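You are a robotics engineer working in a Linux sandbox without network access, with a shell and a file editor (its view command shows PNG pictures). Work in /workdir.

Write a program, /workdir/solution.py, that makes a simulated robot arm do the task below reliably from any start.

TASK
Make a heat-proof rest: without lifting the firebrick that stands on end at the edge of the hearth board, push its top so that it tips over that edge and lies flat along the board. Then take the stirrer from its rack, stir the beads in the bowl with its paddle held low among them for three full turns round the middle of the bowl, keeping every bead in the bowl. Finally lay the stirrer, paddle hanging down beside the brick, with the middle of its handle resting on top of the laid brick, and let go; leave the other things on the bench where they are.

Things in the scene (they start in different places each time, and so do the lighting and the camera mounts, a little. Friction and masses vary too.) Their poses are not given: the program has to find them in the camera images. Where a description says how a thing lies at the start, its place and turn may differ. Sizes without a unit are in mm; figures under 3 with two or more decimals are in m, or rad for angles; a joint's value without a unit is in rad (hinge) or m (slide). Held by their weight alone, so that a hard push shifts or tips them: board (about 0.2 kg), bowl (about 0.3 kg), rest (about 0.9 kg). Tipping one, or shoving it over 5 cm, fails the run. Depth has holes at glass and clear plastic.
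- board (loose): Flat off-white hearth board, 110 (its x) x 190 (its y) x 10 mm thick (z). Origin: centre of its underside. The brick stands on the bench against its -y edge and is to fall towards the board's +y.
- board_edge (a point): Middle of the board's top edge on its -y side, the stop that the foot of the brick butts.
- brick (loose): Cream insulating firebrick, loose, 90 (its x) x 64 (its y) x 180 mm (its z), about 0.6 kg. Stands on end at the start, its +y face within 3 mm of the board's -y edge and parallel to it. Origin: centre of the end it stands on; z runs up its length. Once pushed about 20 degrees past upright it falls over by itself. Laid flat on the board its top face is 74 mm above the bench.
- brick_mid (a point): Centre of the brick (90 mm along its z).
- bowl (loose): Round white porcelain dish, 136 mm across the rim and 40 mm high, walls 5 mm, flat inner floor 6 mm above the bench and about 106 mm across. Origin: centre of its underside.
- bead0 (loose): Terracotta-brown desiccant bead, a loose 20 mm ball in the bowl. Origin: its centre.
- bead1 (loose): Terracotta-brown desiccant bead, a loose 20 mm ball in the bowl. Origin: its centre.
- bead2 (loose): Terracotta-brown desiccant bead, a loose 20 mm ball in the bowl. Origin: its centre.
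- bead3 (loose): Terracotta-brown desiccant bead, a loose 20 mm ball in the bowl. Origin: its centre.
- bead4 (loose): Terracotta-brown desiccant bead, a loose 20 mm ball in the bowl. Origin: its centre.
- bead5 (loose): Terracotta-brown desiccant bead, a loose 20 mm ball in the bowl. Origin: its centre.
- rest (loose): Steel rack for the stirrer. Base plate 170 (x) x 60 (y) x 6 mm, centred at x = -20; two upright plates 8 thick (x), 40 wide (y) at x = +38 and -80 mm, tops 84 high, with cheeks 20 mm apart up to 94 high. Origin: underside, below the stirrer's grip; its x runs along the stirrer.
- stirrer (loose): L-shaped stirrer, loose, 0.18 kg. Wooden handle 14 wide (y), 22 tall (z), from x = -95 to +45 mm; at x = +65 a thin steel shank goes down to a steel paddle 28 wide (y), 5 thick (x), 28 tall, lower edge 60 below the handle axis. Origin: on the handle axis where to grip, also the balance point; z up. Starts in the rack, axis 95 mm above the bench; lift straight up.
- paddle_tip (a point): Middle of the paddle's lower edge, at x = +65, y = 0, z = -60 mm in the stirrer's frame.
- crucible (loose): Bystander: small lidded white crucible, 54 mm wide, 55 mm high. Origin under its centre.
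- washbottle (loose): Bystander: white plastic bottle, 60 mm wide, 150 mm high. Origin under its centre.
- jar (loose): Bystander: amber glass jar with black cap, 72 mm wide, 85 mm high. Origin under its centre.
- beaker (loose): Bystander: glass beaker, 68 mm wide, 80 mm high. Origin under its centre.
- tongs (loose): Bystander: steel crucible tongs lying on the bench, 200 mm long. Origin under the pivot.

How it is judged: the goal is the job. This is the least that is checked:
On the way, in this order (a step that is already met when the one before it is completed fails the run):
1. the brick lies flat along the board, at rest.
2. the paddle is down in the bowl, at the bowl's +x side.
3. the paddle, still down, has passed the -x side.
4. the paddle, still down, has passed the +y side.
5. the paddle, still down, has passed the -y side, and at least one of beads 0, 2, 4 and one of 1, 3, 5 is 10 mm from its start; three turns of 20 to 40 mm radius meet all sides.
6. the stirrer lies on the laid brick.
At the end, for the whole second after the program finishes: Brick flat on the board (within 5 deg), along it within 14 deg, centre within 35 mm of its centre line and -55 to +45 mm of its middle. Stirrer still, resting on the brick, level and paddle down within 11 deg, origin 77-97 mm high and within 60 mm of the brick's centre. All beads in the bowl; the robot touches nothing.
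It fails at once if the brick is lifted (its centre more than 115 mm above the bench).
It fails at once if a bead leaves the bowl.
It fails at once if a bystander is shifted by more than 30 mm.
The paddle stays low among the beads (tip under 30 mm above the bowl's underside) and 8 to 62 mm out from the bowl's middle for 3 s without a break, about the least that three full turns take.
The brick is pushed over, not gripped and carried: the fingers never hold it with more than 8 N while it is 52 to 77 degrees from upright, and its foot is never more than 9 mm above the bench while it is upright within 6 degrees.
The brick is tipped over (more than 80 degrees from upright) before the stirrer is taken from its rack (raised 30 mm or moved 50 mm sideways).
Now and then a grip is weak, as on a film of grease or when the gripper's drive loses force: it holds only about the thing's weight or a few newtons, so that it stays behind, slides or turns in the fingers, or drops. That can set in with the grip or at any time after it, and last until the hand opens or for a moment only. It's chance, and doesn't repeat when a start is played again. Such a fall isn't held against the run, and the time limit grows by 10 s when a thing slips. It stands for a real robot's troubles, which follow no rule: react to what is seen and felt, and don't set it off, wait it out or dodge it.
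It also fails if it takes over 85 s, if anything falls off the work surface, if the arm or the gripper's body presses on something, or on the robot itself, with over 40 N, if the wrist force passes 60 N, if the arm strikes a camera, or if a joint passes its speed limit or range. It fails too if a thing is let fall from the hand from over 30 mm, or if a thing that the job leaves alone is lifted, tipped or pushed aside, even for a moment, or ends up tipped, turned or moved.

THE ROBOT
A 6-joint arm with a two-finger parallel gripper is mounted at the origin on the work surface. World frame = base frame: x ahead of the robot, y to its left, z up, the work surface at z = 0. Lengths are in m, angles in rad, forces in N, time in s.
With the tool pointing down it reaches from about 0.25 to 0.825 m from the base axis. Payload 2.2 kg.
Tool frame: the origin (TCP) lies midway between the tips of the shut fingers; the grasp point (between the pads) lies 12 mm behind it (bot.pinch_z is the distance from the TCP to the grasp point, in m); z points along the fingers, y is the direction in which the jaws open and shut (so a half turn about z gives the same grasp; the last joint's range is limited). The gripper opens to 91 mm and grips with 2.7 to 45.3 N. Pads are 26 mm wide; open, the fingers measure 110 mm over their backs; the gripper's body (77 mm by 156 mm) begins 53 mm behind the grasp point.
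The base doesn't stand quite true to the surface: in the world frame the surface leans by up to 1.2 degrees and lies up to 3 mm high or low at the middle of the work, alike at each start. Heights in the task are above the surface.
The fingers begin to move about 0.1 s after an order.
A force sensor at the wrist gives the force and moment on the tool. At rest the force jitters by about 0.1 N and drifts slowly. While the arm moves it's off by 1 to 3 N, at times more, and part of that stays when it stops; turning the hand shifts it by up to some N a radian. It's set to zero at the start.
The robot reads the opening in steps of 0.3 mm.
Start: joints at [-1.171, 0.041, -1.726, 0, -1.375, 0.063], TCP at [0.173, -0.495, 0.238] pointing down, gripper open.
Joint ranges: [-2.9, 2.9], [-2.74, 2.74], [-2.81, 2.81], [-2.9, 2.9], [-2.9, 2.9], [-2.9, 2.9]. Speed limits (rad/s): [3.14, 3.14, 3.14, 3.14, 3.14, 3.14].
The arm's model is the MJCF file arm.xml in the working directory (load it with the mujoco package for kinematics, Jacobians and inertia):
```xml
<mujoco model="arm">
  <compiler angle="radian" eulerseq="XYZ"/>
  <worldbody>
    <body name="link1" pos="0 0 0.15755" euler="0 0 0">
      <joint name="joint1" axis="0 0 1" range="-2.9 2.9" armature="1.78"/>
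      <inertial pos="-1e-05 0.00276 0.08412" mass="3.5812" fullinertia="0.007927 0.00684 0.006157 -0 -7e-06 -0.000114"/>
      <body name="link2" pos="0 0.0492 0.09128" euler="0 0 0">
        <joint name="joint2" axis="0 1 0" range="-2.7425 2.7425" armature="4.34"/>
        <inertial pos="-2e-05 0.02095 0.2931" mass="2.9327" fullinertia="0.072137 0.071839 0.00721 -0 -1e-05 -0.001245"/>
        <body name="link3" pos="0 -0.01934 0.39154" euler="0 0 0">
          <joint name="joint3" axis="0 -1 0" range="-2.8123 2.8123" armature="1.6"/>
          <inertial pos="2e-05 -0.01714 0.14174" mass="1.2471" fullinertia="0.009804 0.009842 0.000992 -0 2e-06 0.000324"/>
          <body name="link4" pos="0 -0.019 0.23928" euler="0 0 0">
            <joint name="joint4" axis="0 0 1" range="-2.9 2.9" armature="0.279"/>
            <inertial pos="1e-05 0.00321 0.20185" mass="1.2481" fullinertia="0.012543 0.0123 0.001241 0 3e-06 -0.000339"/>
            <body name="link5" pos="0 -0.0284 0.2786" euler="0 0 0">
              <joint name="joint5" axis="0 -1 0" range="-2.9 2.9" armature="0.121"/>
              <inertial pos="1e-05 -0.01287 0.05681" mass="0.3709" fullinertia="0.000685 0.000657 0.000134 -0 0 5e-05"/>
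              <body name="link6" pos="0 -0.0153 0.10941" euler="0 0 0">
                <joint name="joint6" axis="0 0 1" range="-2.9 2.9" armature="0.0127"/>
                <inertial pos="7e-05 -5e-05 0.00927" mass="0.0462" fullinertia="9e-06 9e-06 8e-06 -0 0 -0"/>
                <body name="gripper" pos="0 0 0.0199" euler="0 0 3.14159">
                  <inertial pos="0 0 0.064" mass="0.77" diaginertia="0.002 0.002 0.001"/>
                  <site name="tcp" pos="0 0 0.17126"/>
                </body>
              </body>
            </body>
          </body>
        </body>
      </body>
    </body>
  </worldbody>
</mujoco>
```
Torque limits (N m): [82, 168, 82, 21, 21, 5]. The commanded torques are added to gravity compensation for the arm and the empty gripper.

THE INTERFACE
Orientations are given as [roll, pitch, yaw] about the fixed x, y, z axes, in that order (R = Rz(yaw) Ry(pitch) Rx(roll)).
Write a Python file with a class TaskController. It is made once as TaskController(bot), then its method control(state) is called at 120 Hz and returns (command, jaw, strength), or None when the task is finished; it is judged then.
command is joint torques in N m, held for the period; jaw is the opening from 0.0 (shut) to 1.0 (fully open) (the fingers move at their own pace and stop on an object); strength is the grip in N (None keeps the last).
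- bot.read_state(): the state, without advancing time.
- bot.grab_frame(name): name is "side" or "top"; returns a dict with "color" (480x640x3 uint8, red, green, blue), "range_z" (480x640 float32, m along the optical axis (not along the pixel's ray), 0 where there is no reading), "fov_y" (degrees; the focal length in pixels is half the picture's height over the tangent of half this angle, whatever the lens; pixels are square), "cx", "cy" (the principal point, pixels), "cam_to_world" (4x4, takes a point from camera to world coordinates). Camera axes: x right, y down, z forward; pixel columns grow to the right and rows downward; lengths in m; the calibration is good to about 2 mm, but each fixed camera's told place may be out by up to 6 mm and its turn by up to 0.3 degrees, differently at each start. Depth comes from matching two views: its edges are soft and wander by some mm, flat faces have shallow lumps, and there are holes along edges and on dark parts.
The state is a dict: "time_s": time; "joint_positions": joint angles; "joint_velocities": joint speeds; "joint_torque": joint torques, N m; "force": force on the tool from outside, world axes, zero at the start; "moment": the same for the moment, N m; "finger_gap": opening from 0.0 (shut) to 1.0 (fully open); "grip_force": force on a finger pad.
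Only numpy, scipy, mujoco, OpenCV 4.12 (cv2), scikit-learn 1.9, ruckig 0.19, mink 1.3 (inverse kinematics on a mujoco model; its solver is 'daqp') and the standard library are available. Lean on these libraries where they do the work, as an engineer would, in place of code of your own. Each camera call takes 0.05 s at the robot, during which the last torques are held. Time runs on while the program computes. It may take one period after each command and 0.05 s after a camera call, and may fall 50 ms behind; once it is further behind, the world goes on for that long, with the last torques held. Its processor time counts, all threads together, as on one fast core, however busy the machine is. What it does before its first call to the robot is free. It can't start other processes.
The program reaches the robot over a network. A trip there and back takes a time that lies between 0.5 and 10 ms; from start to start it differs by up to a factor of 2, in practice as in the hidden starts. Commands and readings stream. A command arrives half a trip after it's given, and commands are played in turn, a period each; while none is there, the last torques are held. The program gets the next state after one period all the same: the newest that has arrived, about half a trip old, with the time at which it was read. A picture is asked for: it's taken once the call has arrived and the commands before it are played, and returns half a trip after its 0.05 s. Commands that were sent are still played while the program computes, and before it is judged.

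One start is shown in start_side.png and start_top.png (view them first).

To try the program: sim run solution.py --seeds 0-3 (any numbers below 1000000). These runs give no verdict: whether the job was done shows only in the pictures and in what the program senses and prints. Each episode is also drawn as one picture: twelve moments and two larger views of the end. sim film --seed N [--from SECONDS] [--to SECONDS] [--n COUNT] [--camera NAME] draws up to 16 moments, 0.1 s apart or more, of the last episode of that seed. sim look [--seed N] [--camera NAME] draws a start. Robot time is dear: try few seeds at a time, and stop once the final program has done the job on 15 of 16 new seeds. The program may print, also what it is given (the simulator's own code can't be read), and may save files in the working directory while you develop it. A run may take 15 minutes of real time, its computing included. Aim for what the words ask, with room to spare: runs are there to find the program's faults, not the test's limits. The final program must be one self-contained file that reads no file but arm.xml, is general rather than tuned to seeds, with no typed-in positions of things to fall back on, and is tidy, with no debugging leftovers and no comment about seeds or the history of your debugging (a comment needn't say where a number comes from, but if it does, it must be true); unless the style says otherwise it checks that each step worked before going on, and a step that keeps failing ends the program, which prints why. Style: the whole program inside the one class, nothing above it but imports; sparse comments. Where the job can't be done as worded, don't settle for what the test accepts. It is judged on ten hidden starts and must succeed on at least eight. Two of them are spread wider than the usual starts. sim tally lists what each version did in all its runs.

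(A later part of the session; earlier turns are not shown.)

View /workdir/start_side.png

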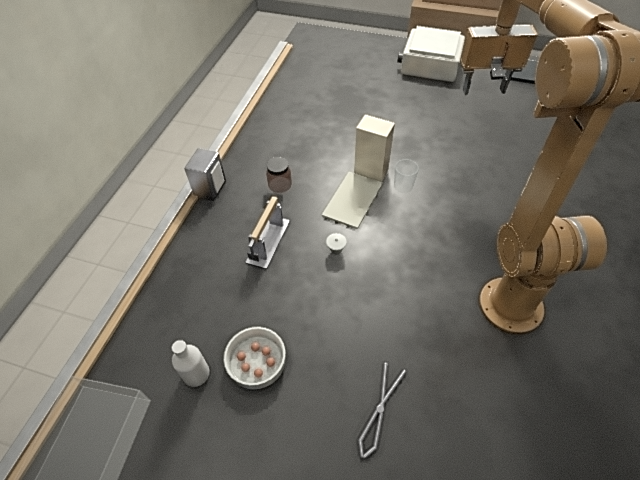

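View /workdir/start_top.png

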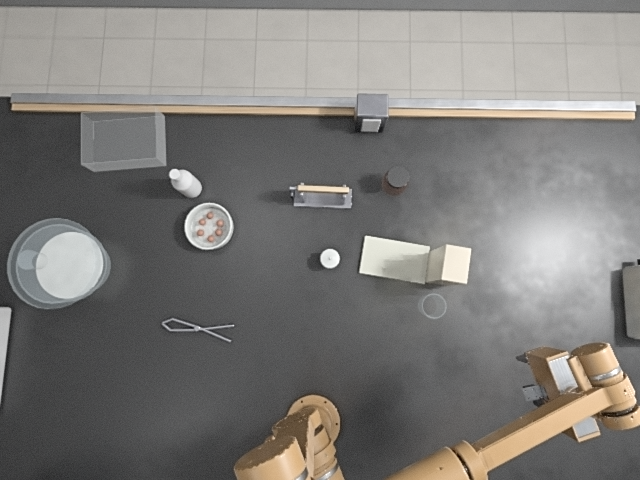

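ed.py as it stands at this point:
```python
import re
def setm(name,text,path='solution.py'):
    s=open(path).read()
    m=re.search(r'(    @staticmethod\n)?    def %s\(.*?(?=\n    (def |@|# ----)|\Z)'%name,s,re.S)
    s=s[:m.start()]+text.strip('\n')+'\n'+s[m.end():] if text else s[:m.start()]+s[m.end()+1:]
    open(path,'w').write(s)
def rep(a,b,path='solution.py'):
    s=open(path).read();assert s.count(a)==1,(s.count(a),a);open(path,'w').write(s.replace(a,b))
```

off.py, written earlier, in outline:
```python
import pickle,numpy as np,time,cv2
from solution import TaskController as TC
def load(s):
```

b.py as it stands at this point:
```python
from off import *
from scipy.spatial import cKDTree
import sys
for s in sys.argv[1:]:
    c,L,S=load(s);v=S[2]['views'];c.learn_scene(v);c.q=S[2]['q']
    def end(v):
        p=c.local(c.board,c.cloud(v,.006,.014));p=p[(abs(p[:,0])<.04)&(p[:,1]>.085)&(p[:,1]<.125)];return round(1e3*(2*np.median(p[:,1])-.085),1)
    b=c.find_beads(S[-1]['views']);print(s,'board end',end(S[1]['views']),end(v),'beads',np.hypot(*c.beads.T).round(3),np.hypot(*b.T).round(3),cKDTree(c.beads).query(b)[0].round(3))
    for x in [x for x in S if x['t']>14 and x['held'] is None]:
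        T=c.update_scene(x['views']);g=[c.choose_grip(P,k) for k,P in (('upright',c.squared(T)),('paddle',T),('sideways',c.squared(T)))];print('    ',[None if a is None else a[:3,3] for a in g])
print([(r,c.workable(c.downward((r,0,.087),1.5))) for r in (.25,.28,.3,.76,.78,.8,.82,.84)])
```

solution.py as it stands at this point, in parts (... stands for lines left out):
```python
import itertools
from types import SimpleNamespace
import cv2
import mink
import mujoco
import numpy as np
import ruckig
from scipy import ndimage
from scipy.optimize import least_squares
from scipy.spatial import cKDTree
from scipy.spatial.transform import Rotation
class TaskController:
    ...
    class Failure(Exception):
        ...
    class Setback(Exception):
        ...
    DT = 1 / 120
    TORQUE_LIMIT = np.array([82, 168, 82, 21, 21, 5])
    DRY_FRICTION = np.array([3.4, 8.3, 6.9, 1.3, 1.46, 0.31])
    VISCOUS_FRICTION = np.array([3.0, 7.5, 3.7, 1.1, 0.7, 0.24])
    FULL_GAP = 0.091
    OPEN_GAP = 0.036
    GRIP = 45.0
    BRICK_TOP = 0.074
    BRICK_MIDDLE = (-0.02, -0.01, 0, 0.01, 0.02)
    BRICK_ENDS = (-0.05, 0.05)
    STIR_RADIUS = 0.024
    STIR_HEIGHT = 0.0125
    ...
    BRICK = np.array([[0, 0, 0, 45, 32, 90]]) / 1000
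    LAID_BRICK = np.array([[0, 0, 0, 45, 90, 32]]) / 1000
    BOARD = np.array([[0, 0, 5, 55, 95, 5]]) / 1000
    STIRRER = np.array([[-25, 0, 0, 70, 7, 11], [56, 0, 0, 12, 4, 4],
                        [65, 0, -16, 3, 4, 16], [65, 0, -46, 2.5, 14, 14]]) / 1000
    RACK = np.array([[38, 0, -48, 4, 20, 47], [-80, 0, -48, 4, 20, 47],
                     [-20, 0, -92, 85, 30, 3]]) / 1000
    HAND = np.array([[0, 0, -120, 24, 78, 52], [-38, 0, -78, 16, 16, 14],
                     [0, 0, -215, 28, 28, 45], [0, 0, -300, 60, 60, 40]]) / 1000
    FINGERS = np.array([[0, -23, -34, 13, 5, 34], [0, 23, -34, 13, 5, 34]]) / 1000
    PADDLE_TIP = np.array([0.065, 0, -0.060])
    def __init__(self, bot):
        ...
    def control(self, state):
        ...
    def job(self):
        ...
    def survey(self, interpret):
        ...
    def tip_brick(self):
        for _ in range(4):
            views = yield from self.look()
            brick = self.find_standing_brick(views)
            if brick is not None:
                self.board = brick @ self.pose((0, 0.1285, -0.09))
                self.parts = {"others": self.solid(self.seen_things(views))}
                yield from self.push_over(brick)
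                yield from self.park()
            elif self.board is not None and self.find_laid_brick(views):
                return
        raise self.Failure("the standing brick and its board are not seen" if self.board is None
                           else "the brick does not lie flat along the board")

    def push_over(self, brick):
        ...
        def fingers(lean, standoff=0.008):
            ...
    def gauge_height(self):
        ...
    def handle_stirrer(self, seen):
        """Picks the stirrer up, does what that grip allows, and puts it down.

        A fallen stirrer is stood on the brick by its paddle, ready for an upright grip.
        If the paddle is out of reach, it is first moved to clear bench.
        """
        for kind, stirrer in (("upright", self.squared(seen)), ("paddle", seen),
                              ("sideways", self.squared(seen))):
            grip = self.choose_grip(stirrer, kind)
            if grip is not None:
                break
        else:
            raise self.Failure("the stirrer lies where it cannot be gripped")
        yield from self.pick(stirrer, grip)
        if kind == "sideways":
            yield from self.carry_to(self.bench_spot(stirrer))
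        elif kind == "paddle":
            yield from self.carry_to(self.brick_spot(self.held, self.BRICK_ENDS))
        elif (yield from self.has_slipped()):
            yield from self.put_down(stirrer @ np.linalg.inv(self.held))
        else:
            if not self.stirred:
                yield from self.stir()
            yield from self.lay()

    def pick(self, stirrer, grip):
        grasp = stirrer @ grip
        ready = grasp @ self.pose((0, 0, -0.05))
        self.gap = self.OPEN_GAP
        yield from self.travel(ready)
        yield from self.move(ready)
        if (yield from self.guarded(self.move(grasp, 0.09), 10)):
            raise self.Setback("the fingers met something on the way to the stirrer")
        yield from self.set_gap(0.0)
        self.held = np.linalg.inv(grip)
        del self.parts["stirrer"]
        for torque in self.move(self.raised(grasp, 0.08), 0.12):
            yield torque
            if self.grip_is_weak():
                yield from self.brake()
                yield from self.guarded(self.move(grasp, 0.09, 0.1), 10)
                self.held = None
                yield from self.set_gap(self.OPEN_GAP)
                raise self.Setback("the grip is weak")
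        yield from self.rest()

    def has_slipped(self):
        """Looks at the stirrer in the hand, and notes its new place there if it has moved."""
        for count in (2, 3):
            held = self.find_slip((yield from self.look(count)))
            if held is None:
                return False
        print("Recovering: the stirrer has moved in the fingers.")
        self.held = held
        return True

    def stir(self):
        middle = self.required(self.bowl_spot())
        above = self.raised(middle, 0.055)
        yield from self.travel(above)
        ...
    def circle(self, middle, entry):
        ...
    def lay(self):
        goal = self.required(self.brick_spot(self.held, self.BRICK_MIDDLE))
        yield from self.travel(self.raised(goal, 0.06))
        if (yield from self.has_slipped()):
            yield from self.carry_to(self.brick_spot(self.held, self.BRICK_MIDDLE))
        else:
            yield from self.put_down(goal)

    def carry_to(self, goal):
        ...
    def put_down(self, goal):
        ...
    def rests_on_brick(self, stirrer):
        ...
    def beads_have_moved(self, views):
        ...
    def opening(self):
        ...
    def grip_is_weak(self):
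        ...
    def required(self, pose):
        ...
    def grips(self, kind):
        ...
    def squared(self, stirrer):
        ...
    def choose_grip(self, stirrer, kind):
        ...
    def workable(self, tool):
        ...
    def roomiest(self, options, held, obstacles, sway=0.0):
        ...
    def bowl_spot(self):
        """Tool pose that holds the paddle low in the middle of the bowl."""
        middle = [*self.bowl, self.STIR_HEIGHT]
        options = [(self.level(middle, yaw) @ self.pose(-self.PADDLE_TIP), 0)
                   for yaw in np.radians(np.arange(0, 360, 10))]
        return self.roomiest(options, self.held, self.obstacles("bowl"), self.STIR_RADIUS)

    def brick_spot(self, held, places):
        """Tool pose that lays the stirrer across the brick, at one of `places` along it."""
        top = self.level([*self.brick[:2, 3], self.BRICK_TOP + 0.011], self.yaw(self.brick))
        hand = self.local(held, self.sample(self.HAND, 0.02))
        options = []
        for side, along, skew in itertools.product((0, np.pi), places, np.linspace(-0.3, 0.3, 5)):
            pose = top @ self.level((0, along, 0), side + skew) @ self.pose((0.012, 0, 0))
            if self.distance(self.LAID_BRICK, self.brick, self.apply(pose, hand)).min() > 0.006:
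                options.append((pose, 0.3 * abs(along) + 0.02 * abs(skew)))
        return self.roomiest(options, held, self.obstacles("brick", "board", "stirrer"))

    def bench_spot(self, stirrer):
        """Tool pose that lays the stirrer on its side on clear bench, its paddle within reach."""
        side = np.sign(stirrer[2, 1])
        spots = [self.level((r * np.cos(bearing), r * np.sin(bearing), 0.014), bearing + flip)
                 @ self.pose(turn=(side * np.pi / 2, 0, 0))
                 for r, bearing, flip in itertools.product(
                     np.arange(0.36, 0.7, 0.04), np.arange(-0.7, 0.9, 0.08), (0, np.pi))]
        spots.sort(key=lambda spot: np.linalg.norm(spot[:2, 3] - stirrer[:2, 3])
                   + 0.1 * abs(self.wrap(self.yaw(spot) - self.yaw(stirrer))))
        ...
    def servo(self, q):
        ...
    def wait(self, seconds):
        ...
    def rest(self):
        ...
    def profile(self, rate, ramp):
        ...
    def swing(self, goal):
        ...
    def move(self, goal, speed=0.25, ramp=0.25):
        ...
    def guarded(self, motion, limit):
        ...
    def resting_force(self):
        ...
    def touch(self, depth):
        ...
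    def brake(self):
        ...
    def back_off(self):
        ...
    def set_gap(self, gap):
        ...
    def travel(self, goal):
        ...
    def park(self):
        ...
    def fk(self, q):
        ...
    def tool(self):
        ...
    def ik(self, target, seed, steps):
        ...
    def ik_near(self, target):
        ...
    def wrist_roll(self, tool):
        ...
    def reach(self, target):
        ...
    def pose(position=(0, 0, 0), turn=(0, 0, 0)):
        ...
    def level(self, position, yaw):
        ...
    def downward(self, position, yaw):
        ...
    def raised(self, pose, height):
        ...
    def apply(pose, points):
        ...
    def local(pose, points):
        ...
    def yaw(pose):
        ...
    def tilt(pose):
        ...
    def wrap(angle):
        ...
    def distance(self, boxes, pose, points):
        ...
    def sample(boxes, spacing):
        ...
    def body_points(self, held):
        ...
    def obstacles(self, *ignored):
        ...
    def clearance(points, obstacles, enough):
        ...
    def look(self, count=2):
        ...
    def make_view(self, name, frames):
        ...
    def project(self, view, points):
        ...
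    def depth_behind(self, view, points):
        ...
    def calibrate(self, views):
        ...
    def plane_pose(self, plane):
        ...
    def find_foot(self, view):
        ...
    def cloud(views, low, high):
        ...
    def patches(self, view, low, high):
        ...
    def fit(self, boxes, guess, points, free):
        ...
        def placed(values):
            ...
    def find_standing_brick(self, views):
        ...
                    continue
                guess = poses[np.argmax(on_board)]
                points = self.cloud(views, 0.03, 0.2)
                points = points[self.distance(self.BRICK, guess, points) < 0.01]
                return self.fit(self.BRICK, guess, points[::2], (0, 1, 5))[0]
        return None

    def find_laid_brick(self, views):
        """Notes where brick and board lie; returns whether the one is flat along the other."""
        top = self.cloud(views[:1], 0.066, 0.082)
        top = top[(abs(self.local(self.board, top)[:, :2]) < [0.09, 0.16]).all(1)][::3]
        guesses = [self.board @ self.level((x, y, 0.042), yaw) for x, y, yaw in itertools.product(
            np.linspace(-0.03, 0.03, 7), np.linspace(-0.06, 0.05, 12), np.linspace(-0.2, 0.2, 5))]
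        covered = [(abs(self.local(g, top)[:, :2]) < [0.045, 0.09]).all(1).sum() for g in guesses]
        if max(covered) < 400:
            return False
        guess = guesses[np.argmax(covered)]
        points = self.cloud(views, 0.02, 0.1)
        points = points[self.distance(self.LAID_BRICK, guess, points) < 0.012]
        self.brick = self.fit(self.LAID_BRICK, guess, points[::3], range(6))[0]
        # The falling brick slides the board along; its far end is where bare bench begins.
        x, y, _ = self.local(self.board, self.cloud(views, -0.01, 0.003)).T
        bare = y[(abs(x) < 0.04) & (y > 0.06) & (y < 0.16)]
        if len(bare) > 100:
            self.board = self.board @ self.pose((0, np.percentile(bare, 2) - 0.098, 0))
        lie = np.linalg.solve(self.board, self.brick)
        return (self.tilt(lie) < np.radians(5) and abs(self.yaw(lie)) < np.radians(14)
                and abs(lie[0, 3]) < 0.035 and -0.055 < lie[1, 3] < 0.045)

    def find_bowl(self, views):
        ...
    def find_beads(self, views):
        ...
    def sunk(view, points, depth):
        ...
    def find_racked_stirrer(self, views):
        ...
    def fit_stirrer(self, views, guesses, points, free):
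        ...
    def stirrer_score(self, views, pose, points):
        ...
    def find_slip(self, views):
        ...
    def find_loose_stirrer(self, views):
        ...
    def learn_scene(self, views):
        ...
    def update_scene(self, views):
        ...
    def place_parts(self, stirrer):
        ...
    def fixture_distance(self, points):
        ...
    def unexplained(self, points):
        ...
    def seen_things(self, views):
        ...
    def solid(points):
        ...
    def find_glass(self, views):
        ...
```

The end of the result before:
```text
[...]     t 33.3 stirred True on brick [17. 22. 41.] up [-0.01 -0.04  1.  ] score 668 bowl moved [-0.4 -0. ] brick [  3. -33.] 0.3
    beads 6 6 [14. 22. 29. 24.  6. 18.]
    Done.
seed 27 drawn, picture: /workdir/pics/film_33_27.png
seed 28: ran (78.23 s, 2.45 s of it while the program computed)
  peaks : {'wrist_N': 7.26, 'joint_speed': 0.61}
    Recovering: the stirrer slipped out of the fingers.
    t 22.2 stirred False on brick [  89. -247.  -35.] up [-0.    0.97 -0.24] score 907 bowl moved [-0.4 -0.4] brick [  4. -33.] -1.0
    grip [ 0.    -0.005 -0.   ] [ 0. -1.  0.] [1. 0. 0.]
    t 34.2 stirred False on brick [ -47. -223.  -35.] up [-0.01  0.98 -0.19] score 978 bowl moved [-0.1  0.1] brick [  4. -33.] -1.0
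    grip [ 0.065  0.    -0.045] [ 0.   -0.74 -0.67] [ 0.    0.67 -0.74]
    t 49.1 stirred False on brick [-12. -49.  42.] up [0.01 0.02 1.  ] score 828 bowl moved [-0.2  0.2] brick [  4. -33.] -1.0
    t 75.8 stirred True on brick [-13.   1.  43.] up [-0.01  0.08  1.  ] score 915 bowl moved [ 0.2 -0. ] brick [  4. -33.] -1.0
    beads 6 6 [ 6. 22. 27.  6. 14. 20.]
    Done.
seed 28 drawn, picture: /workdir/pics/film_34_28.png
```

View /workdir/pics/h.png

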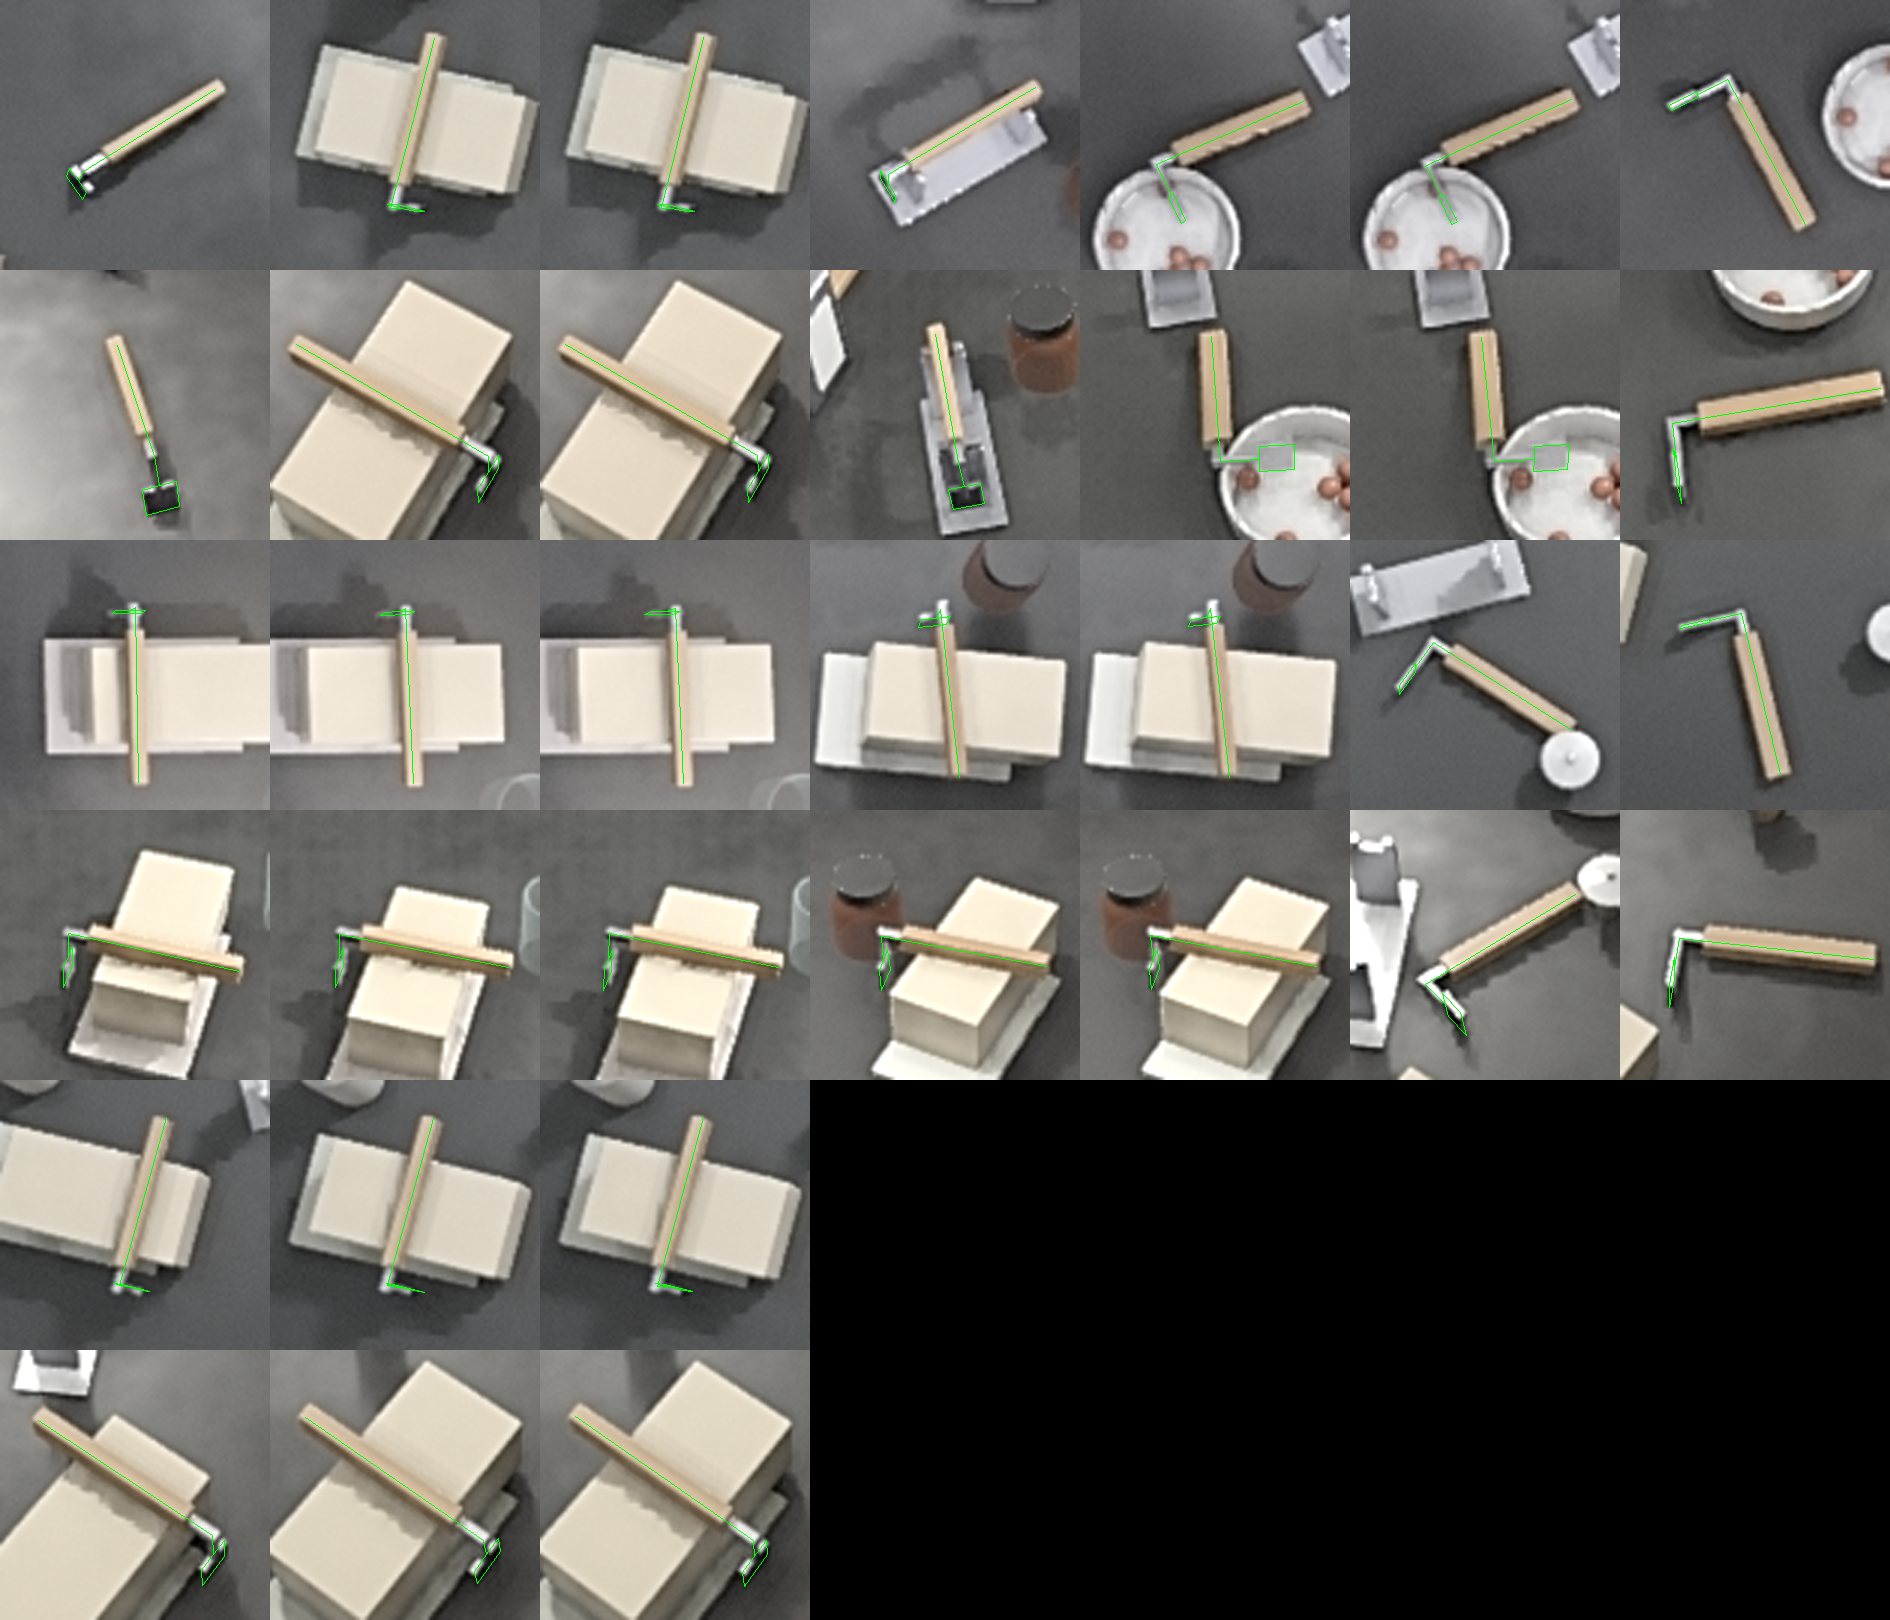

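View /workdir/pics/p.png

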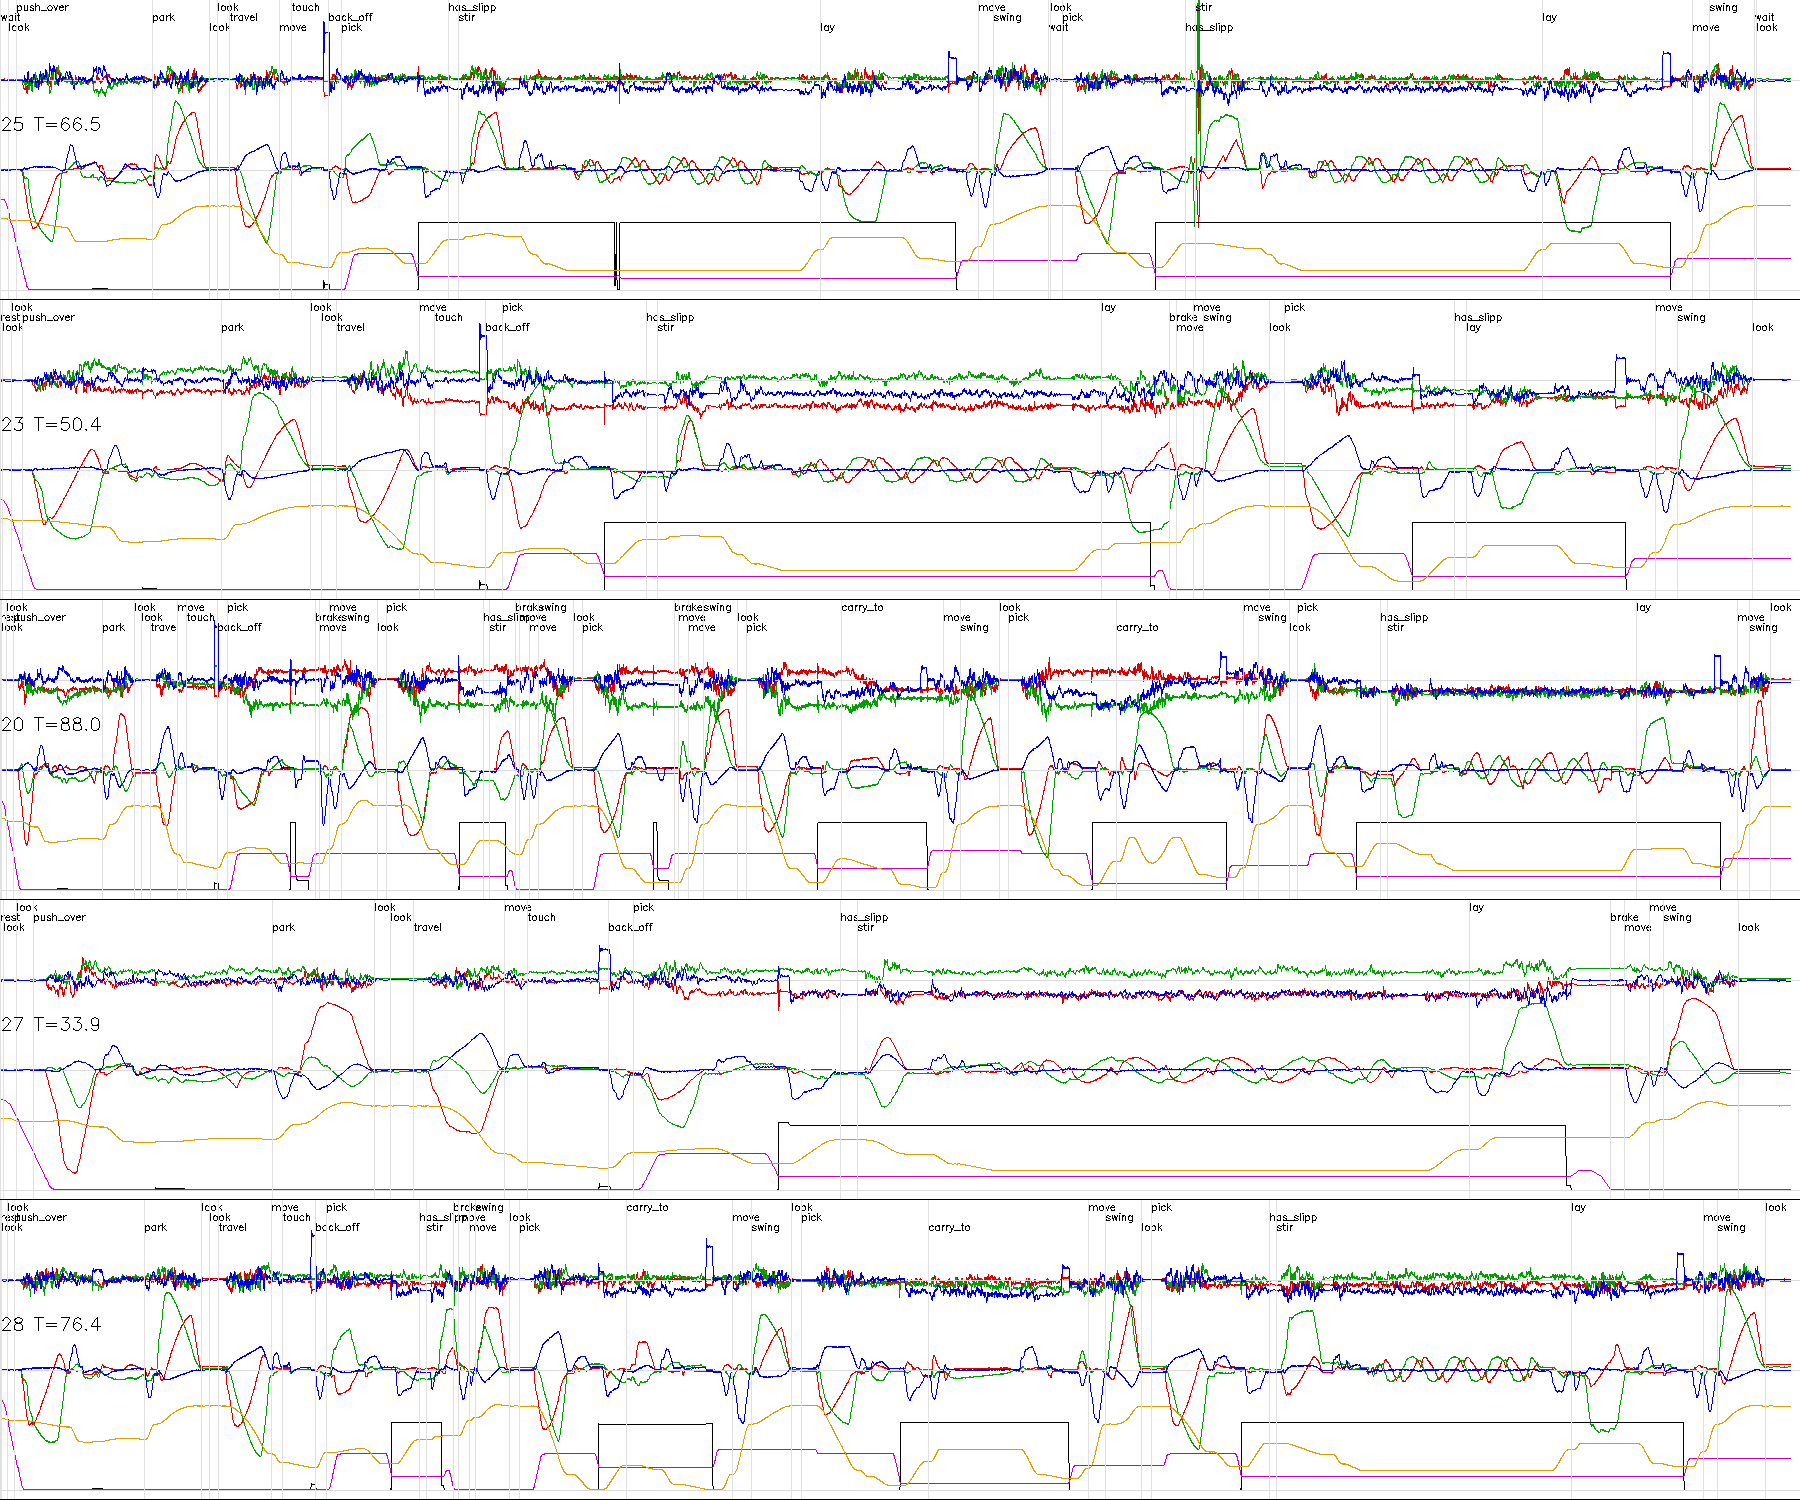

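```bash
cd /workdir; cat > e5.py <<'E'
from ed import *
setm('pick','''
    def pick(self, stirrer, grip):
        grasp = stirrer @ grip
        ready = grasp @ self.pose((0, 0, -0.05))
        self.gap = self.OPEN_GAP
        yield from self.travel(ready)
        yield from self.move(ready)
        if (yield from self.guarded(self.move(grasp, 0.09), 10)):
            raise self.Setback("the fingers met something on the way to the stirrer")
        del self.parts["stirrer"]
        for _ in range(2):
            yield from self.set_gap(0.0)
            self.held = np.linalg.inv(grip)
            for torque in self.move(self.raised(grasp, 0.08), 0.12):
                yield torque
                if self.grip_is_weak():
                    break
            else:
                yield from self.rest()
                return
            print("Recovering: the grip is weak.")
            lifted = self.tool()[2, 3] - grasp[2, 3]
            yield from self.brake()
            yield from self.guarded(self.move(grasp, 0.09, 0.1), 10)
            self.held = None
            yield from self.set_gap(self.OPEN_GAP)
            if lifted > 0.005:
                break
        raise self.Setback("the stirrer had to be put back")
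''')
setm('brick_spot','''
    def brick_spot(self, held, places):
        """Tool pose that lays the stirrer across the brick, at one of `places` along it."""
        top = self.level([*self.brick[:2, 3], self.BRICK_TOP + 0.011], self.yaw(self.brick))
        off_brick = np.vstack([self.local(held, self.sample(self.HAND[:2], 0.02)),
                               self.sample(self.STIRRER[3:], 0.02)])
        options = []
        for side, along, skew, out in itertools.product(
                (0, np.pi), places, np.linspace(-0.6, 0.6, 7), (0.002, 0.012, 0.02)):
            pose = top @ self.level((0, along, 0), side + skew) @ self.pose((out, 0, 0))
            if (np.linalg.norm(pose[:2, 3] - top[:2, 3]) < max(places) + 0.008 and self.distance(
                    self.LAID_BRICK, self.brick, self.apply(pose, off_brick)).min() > 0.007):
                options.append((pose, 0.3 * abs(along) + 0.02 * abs(skew) + 0.7 * abs(out - 0.012)))
        return self.roomiest(options, held, self.obstacles("brick", "board", "stirrer"))
''')
rep('''        # The falling brick slides the board along; its far end is where bare bench begins.
        x, y, _ = self.local(self.board, self.cloud(views, -0.01, 0.003)).T
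        bare = y[(abs(x) < 0.04) & (y > 0.06) & (y < 0.16)]
        if len(bare) > 100:
            self.board = self.board @ self.pose((0, np.percentile(bare, 2) - 0.098, 0))
''','')
rep('''    def find_laid_brick(self, views):
        """Notes where brick and board lie; returns whether the one is flat along the other."""''','''    def follow_board(self, views):
        """The falling brick slides the board along; its far end is where bare bench begins."""
        x, y, _ = self.local(self.board, self.cloud(views, -0.01, 0.003)).T
        bare = y[(abs(x) < 0.04) & (y > 0.06) & (y < 0.16)]
        if len(bare) > 100:
            slide = np.clip(np.percentile(bare, 2) - 0.098, 0, 0.025)
            self.board = self.board @ self.pose((0, slide, 0))

    def find_laid_brick(self, views):
        """Notes where the brick lies; returns whether that is flat along the board."""''')
rep('''            elif self.board is not None and self.find_laid_brick(views):
                return
''','''            elif self.board is not None:
                self.follow_board(views)
                if self.find_laid_brick(views):
                    return
''')
E
python e5.py; cat > b.py <<'E'
from off import *
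import sys
for s in sys.argv[1:]:
    c,L,S=load(s);x=[x for x in S if x['t']<12][-1];c.learn_scene(x['views']);c.q=x['q'];c.held=np.linalg.inv(c.choose_grip(c.rack,'upright'));del c.parts['stirrer']
    t=time.process_time();T=c.brick_spot(c.held,c.BRICK_MIDDLE);t=time.process_time()-t;B=c.bowl_spot();body=c.body_points(c.held)
    l=np.linalg.solve(c.brick,T@c.held)
    print(s,l[:2,3],round(np.degrees(c.yaw(l))),'room lay %.3f stir %.3f t %.2f'%(c.clearance(c.apply(T,body),c.obstacles('brick','board'),1),c.clearance(c.apply(B,body),c.obstacles('bowl'),1)-.024,t),[c.brick_spot(np.linalg.inv(g),c.BRICK_ENDS) is not None for g in c.grips('paddle')])
E
python b.py 3 4 5 6 7 8 20 21 22 23 24 25 26 27 28; awk 'length>100' solution.py; wc -l solution.py; sed -n 1,260p solution.py
```

```text
3 [ 0.0119 -0.    ] 0 room lay 0.072 stir 0.063 t 0.05 [True, True, True, True, True, True]
4 [0.0121 0.    ] 0 room lay 0.104 stir 0.054 t 0.04 [True, True, True, True, True, True]
5 [ 0.0122 -0.0001] 0 room lay 0.046 stir 0.077 t 0.04 [True, True, True, True, True, True]
6 [ 0.0123 -0.0002] 0 room lay 0.034 stir 0.033 t 0.04 [True, True, True, True, True, True]
7 [ 0.0116 -0.0001] 0 room lay 0.063 stir 0.043 t 0.04 [True, True, True, True, True, True]
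8 [ 0.0121 -0.0001] 0 room lay 0.121 stir 0.063 t 0.04 [True, True, True, True, True, True]
20 [0.0118 0.0002] 0 room lay 0.062 stir 0.045 t 0.04 [True, True, True, True, True, True]
21 [0.0121 0.    ] 0 room lay 0.112 stir 0.068 t 0.04 [True, True, True, True, True, True]
22 [-0.0113 -0.0045] -157 room lay 0.032 stir 0.144 t 0.05 [True, True, True, True, True, True]
23 [ 0.012  -0.0002] 0 room lay 0.056 stir 0.053 t 0.07 [True, True, True, True, True, True]
24 [0.0099 0.007 ] 34 room lay 0.033 stir 0.069 t 0.04 [True, True, True, True, True, True]
25 [ 0.012  -0.0001] 0 room lay 0.136 stir 0.038 t 0.04 [True, True, True, True, True, True]
26 [ 0.0122 -0.    ] 0 room lay 0.124 stir 0.035 t 0.04 [True, True, True, True, True, True]
27 [0.0106 0.0146] 23 room lay 0.029 stir 0.101 t 0.04 [True, True, True, True, True, True]
28 [ 0.0121 -0.0001] 0 room lay 0.071 stir 0.045 t 0.04 [True, True, True, True, True, True]
1002 solution.py
import itertools
from types import SimpleNamespace

import cv2
import mink
import mujoco
import numpy as np
import ruckig
from scipy import ndimage
from scipy.optimize import least_squares
from scipy.spatial import cKDTree
from scipy.spatial.transform import Rotation


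class TaskController:
    """Tips the brick onto the board, stirs the beads and lays the stirrer on the brick.

    Poses are 4x4 matrices in the bench frame: origin under the base, z normal to the bench.
    Actions are generators that yield one torque command per period.
    """

    class Failure(Exception):
        """The job cannot go on."""

    class Setback(Exception):
        """The hand is empty; the stirrer has to be found and gripped again."""

    DT = 1 / 120
    TORQUE_LIMIT = np.array([82, 168, 82, 21, 21, 5])
    DRY_FRICTION = np.array([3.4, 8.3, 6.9, 1.3, 1.46, 0.31])
    VISCOUS_FRICTION = np.array([3.0, 7.5, 3.7, 1.1, 0.7, 0.24])
    FULL_GAP = 0.091
    OPEN_GAP = 0.036
    GRIP = 45.0
    BRICK_TOP = 0.074
    BRICK_MIDDLE = (-0.02, -0.01, 0, 0.01, 0.02)
    BRICK_ENDS = (-0.05, 0.05)
    STIR_RADIUS = 0.024
    STIR_HEIGHT = 0.0125

    # Shapes as boxes: centre, half size.
    BRICK = np.array([[0, 0, 0, 45, 32, 90]]) / 1000
    LAID_BRICK = np.array([[0, 0, 0, 45, 90, 32]]) / 1000
    BOARD = np.array([[0, 0, 5, 55, 95, 5]]) / 1000
    STIRRER = np.array([[-25, 0, 0, 70, 7, 11], [56, 0, 0, 12, 4, 4],
                        [65, 0, -16, 3, 4, 16], [65, 0, -46, 2.5, 14, 14]]) / 1000
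    RACK = np.array([[38, 0, -48, 4, 20, 47], [-80, 0, -48, 4, 20, 47],
                     [-20, 0, -92, 85, 30, 3]]) / 1000
    HAND = np.array([[0, 0, -120, 24, 78, 52], [-38, 0, -78, 16, 16, 14],
                     [0, 0, -215, 28, 28, 45], [0, 0, -300, 60, 60, 40]]) / 1000
    FINGERS = np.array([[0, -23, -34, 13, 5, 34], [0, 23, -34, 13, 5, 34]]) / 1000
    PADDLE_TIP = np.array([0.065, 0, -0.060])

    def __init__(self, bot):
        cv2.setNumThreads(1)
        self.bot = bot
        self.model = mujoco.MjModel.from_xml_path("arm.xml")
        self.data = mujoco.MjData(self.model)
        self.config = mink.Configuration(self.model)
        self.ik_task = mink.FrameTask("tcp", "site", position_cost=1.0, orientation_cost=0.3)
        self.ik_limits = [mink.ConfigurationLimit(self.model, min_distance_from_limits=0.08),
                          mink.VelocityLimit(self.model, {f"joint{i + 1}": 0.3 for i in range(6)})]
        self.state = None
        self.q = None
        self.speed = np.zeros(6)
        self.integral = np.zeros(6)
        self.gap = self.FULL_GAP
        self.bench_to_world = np.eye(4)
        self.cameras = {}
        self.board = self.brick = self.bowl = self.beads = self.rack = None
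        self.parts = {}
        self.clutter = None
        self.held = None
        self.stirred = False
        self.script = self.job()

    def control(self, state):
        self.state = state
        if self.q is None:
            self.q = np.array(state["joint_positions"])
        try:
            return next(self.script), self.gap / self.FULL_GAP, self.GRIP
        except StopIteration:
            print("Done.")
        except self.Failure as reason:
            print(f"Giving up: {reason}.")
        return None

    # ---- The job ----

    def job(self):
        self.gap = 0.0
        self.calibrate((yield from self.look()))
        yield from self.tip_brick()
        stirrer = yield from self.survey(self.learn_scene)
        yield from self.gauge_height()
        for _ in range(7):
            try:
                yield from self.handle_stirrer(stirrer)
            except self.Setback as reason:
                print(f"Recovering: {reason}.")
                self.held = None
                yield from self.brake()
                yield from self.back_off()
            yield from self.park()
            stirrer = yield from self.survey(self.update_scene)
            if self.stirred and self.rests_on_brick(stirrer):
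                self.stirred = yield from self.survey(self.beads_have_moved)
                if self.stirred:
                    return
        raise self.Failure("the stirrer keeps slipping or landing badly")

    def survey(self, interpret):
        """Looks until `interpret` can make sense of the pictures."""
        for tries_left in (2, 1, 0):
            try:
                return interpret((yield from self.look(3)))
            except self.Failure:
                if not tries_left:
                    raise

    def tip_brick(self):
        for _ in range(4):
            views = yield from self.look()
            brick = self.find_standing_brick(views)
            if brick is not None:
                self.board = brick @ self.pose((0, 0.1285, -0.09))
                self.parts = {"others": self.solid(self.seen_things(views))}
                yield from self.push_over(brick)
                yield from self.park()
            elif self.board is not None:
                self.follow_board(views)
                if self.find_laid_brick(views):
                    return
        raise self.Failure("the standing brick and its board are not seen" if self.board is None
                           else "the brick does not lie flat along the board")

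    def push_over(self, brick):
        """Pushes high on the back face with shut fingers, along the arc that the face takes."""
        edge = brick @ self.pose((0, 0.032, -0.09))
        bearing = np.arctan2(brick[1, 3], brick[0, 3])
        flip = np.pi * (abs(self.wrap(self.yaw(brick) - bearing)) > np.pi / 2)

        def fingers(lean, standoff=0.008):
            contact = self.apply(self.pose(turn=(-lean, 0, 0)), np.array([0, -0.064, 0.16]))
            return edge @ self.downward(contact - [0, standoff, 0], flip)

        yield from self.travel(self.raised(fingers(0, 0.03), 0.05))
        yield from self.move(fingers(0, 0.03))
        yield from self.move(fingers(0), 0.05, 0.15)
        for s in self.profile(0.6, 0.3):
            yield self.servo(self.ik_near(fingers(s * np.radians(32))))

    def gauge_height(self):
        """Corrects the cameras' idea of the bench height by touching the laid brick."""
        x, y = self.brick[:2, 3]
        above = self.downward((x, y, self.BRICK_TOP + 0.016), np.arctan2(y, x))
        yield from self.travel(self.raised(above, 0.03))
        yield from self.move(above)
        if not (yield from self.touch(0.032)):
            raise self.Failure("the top of the brick is not where it was seen")
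        error = self.tool()[2, 3] - self.BRICK_TOP
        self.bench_to_world = self.bench_to_world @ self.pose((0, 0, error))
        yield from self.back_off()

    def handle_stirrer(self, seen):
        """Picks the stirrer up, does what that grip allows, and puts it down.

        A fallen stirrer is stood on the brick by its paddle, ready for an upright grip.
        If the paddle is out of reach, it is first moved to clear bench.
        """
        for kind, stirrer in (("upright", self.squared(seen)), ("paddle", seen),
                              ("sideways", self.squared(seen))):
            grip = self.choose_grip(stirrer, kind)
            if grip is not None:
                break
        else:
            raise self.Failure("the stirrer lies where it cannot be gripped")
        yield from self.pick(stirrer, grip)
        if kind == "sideways":
            yield from self.carry_to(self.bench_spot(stirrer))
        elif kind == "paddle":
            yield from self.carry_to(self.brick_spot(self.held, self.BRICK_ENDS))
        elif (yield from self.has_slipped()):
            yield from self.put_down(stirrer @ np.linalg.inv(self.held))
        else:
            if not self.stirred:
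                yield from self.stir()
            yield from self.lay()

    def pick(self, stirrer, grip):
        grasp = stirrer @ grip
        ready = grasp @ self.pose((0, 0, -0.05))
        self.gap = self.OPEN_GAP
        yield from self.travel(ready)
        yield from self.move(ready)
        if (yield from self.guarded(self.move(grasp, 0.09), 10)):
            raise self.Setback("the fingers met something on the way to the stirrer")
        del self.parts["stirrer"]
        for _ in range(2):
            yield from self.set_gap(0.0)
            self.held = np.linalg.inv(grip)
            for torque in self.move(self.raised(grasp, 0.08), 0.12):
                yield torque
                if self.grip_is_weak():
                    break
            else:
                yield from self.rest()
                return
            print("Recovering: the grip is weak.")
            lifted = self.tool()[2, 3] - grasp[2, 3]
            yield from self.brake()
            yield from self.guarded(self.move(grasp, 0.09, 0.1), 10)
            self.held = None
            yield from self.set_gap(self.OPEN_GAP)
            if lifted > 0.005:
                break
        raise self.Setback("the stirrer had to be put back")

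    def has_slipped(self):
        """Looks at the stirrer in the hand, and notes its new place there if it has moved."""
        for count in (2, 3):
            held = self.find_slip((yield from self.look(count)))
            if held is None:
                return False
        print("Recovering: the stirrer has moved in the fingers.")
        self.held = held
        return True

    def stir(self):
        middle = self.required(self.bowl_spot())
        above = self.raised(middle, 0.055)
        yield from self.travel(above)
        if (yield from self.has_slipped()):
            return
        yield from self.move(above)
        # A bead under the paddle stops the descent; another way in is then tried.
        for entry in 0.016 * np.array([(0, 0, 0), (1, 0, 0), (0, 1, 0), (-1, 0, 0), (0, -1, 0)]):
            low = self.pose(entry) @ middle
            yield from self.move(self.raised(low, 0.022), 0.12, 0.15)
            if not (yield from self.guarded(self.move(low, 0.035, 0.1), 4.5)):
                break
        else:
            raise self.Failure("the paddle cannot get down among the beads")
        jammed = yield from self.guarded(self.circle(middle, entry), 10)
        slipped = yield from self.has_slipped()
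        self.stirred = not jammed and not slipped and abs(self.opening() - 0.014) < 0.002
        yield from self.move(self.raised(self.fk(self.q), 0.07), 0.14)
        yield from self.rest()

    def circle(self, middle, entry):
        """Half a turn spirals out, over three are at full radius and a quarter spirals in."""
        turns = 3.9
        for s in self.profile(0.55 / turns, 0.4):
            done = s * turns
            out, back = np.sin(np.clip([done / 0.5, (turns - done) / 0.25], 0, 1) * np.pi / 2)
            spoke = np.array([np.cos(2 * np.pi * done), -np.sin(2 * np.pi * done), 0])
            offset = (1 - out) * entry + out * back * self.STIR_RADIUS * spoke
            yield self.servo(self.ik_near(self.pose(offset) @ middle))
```

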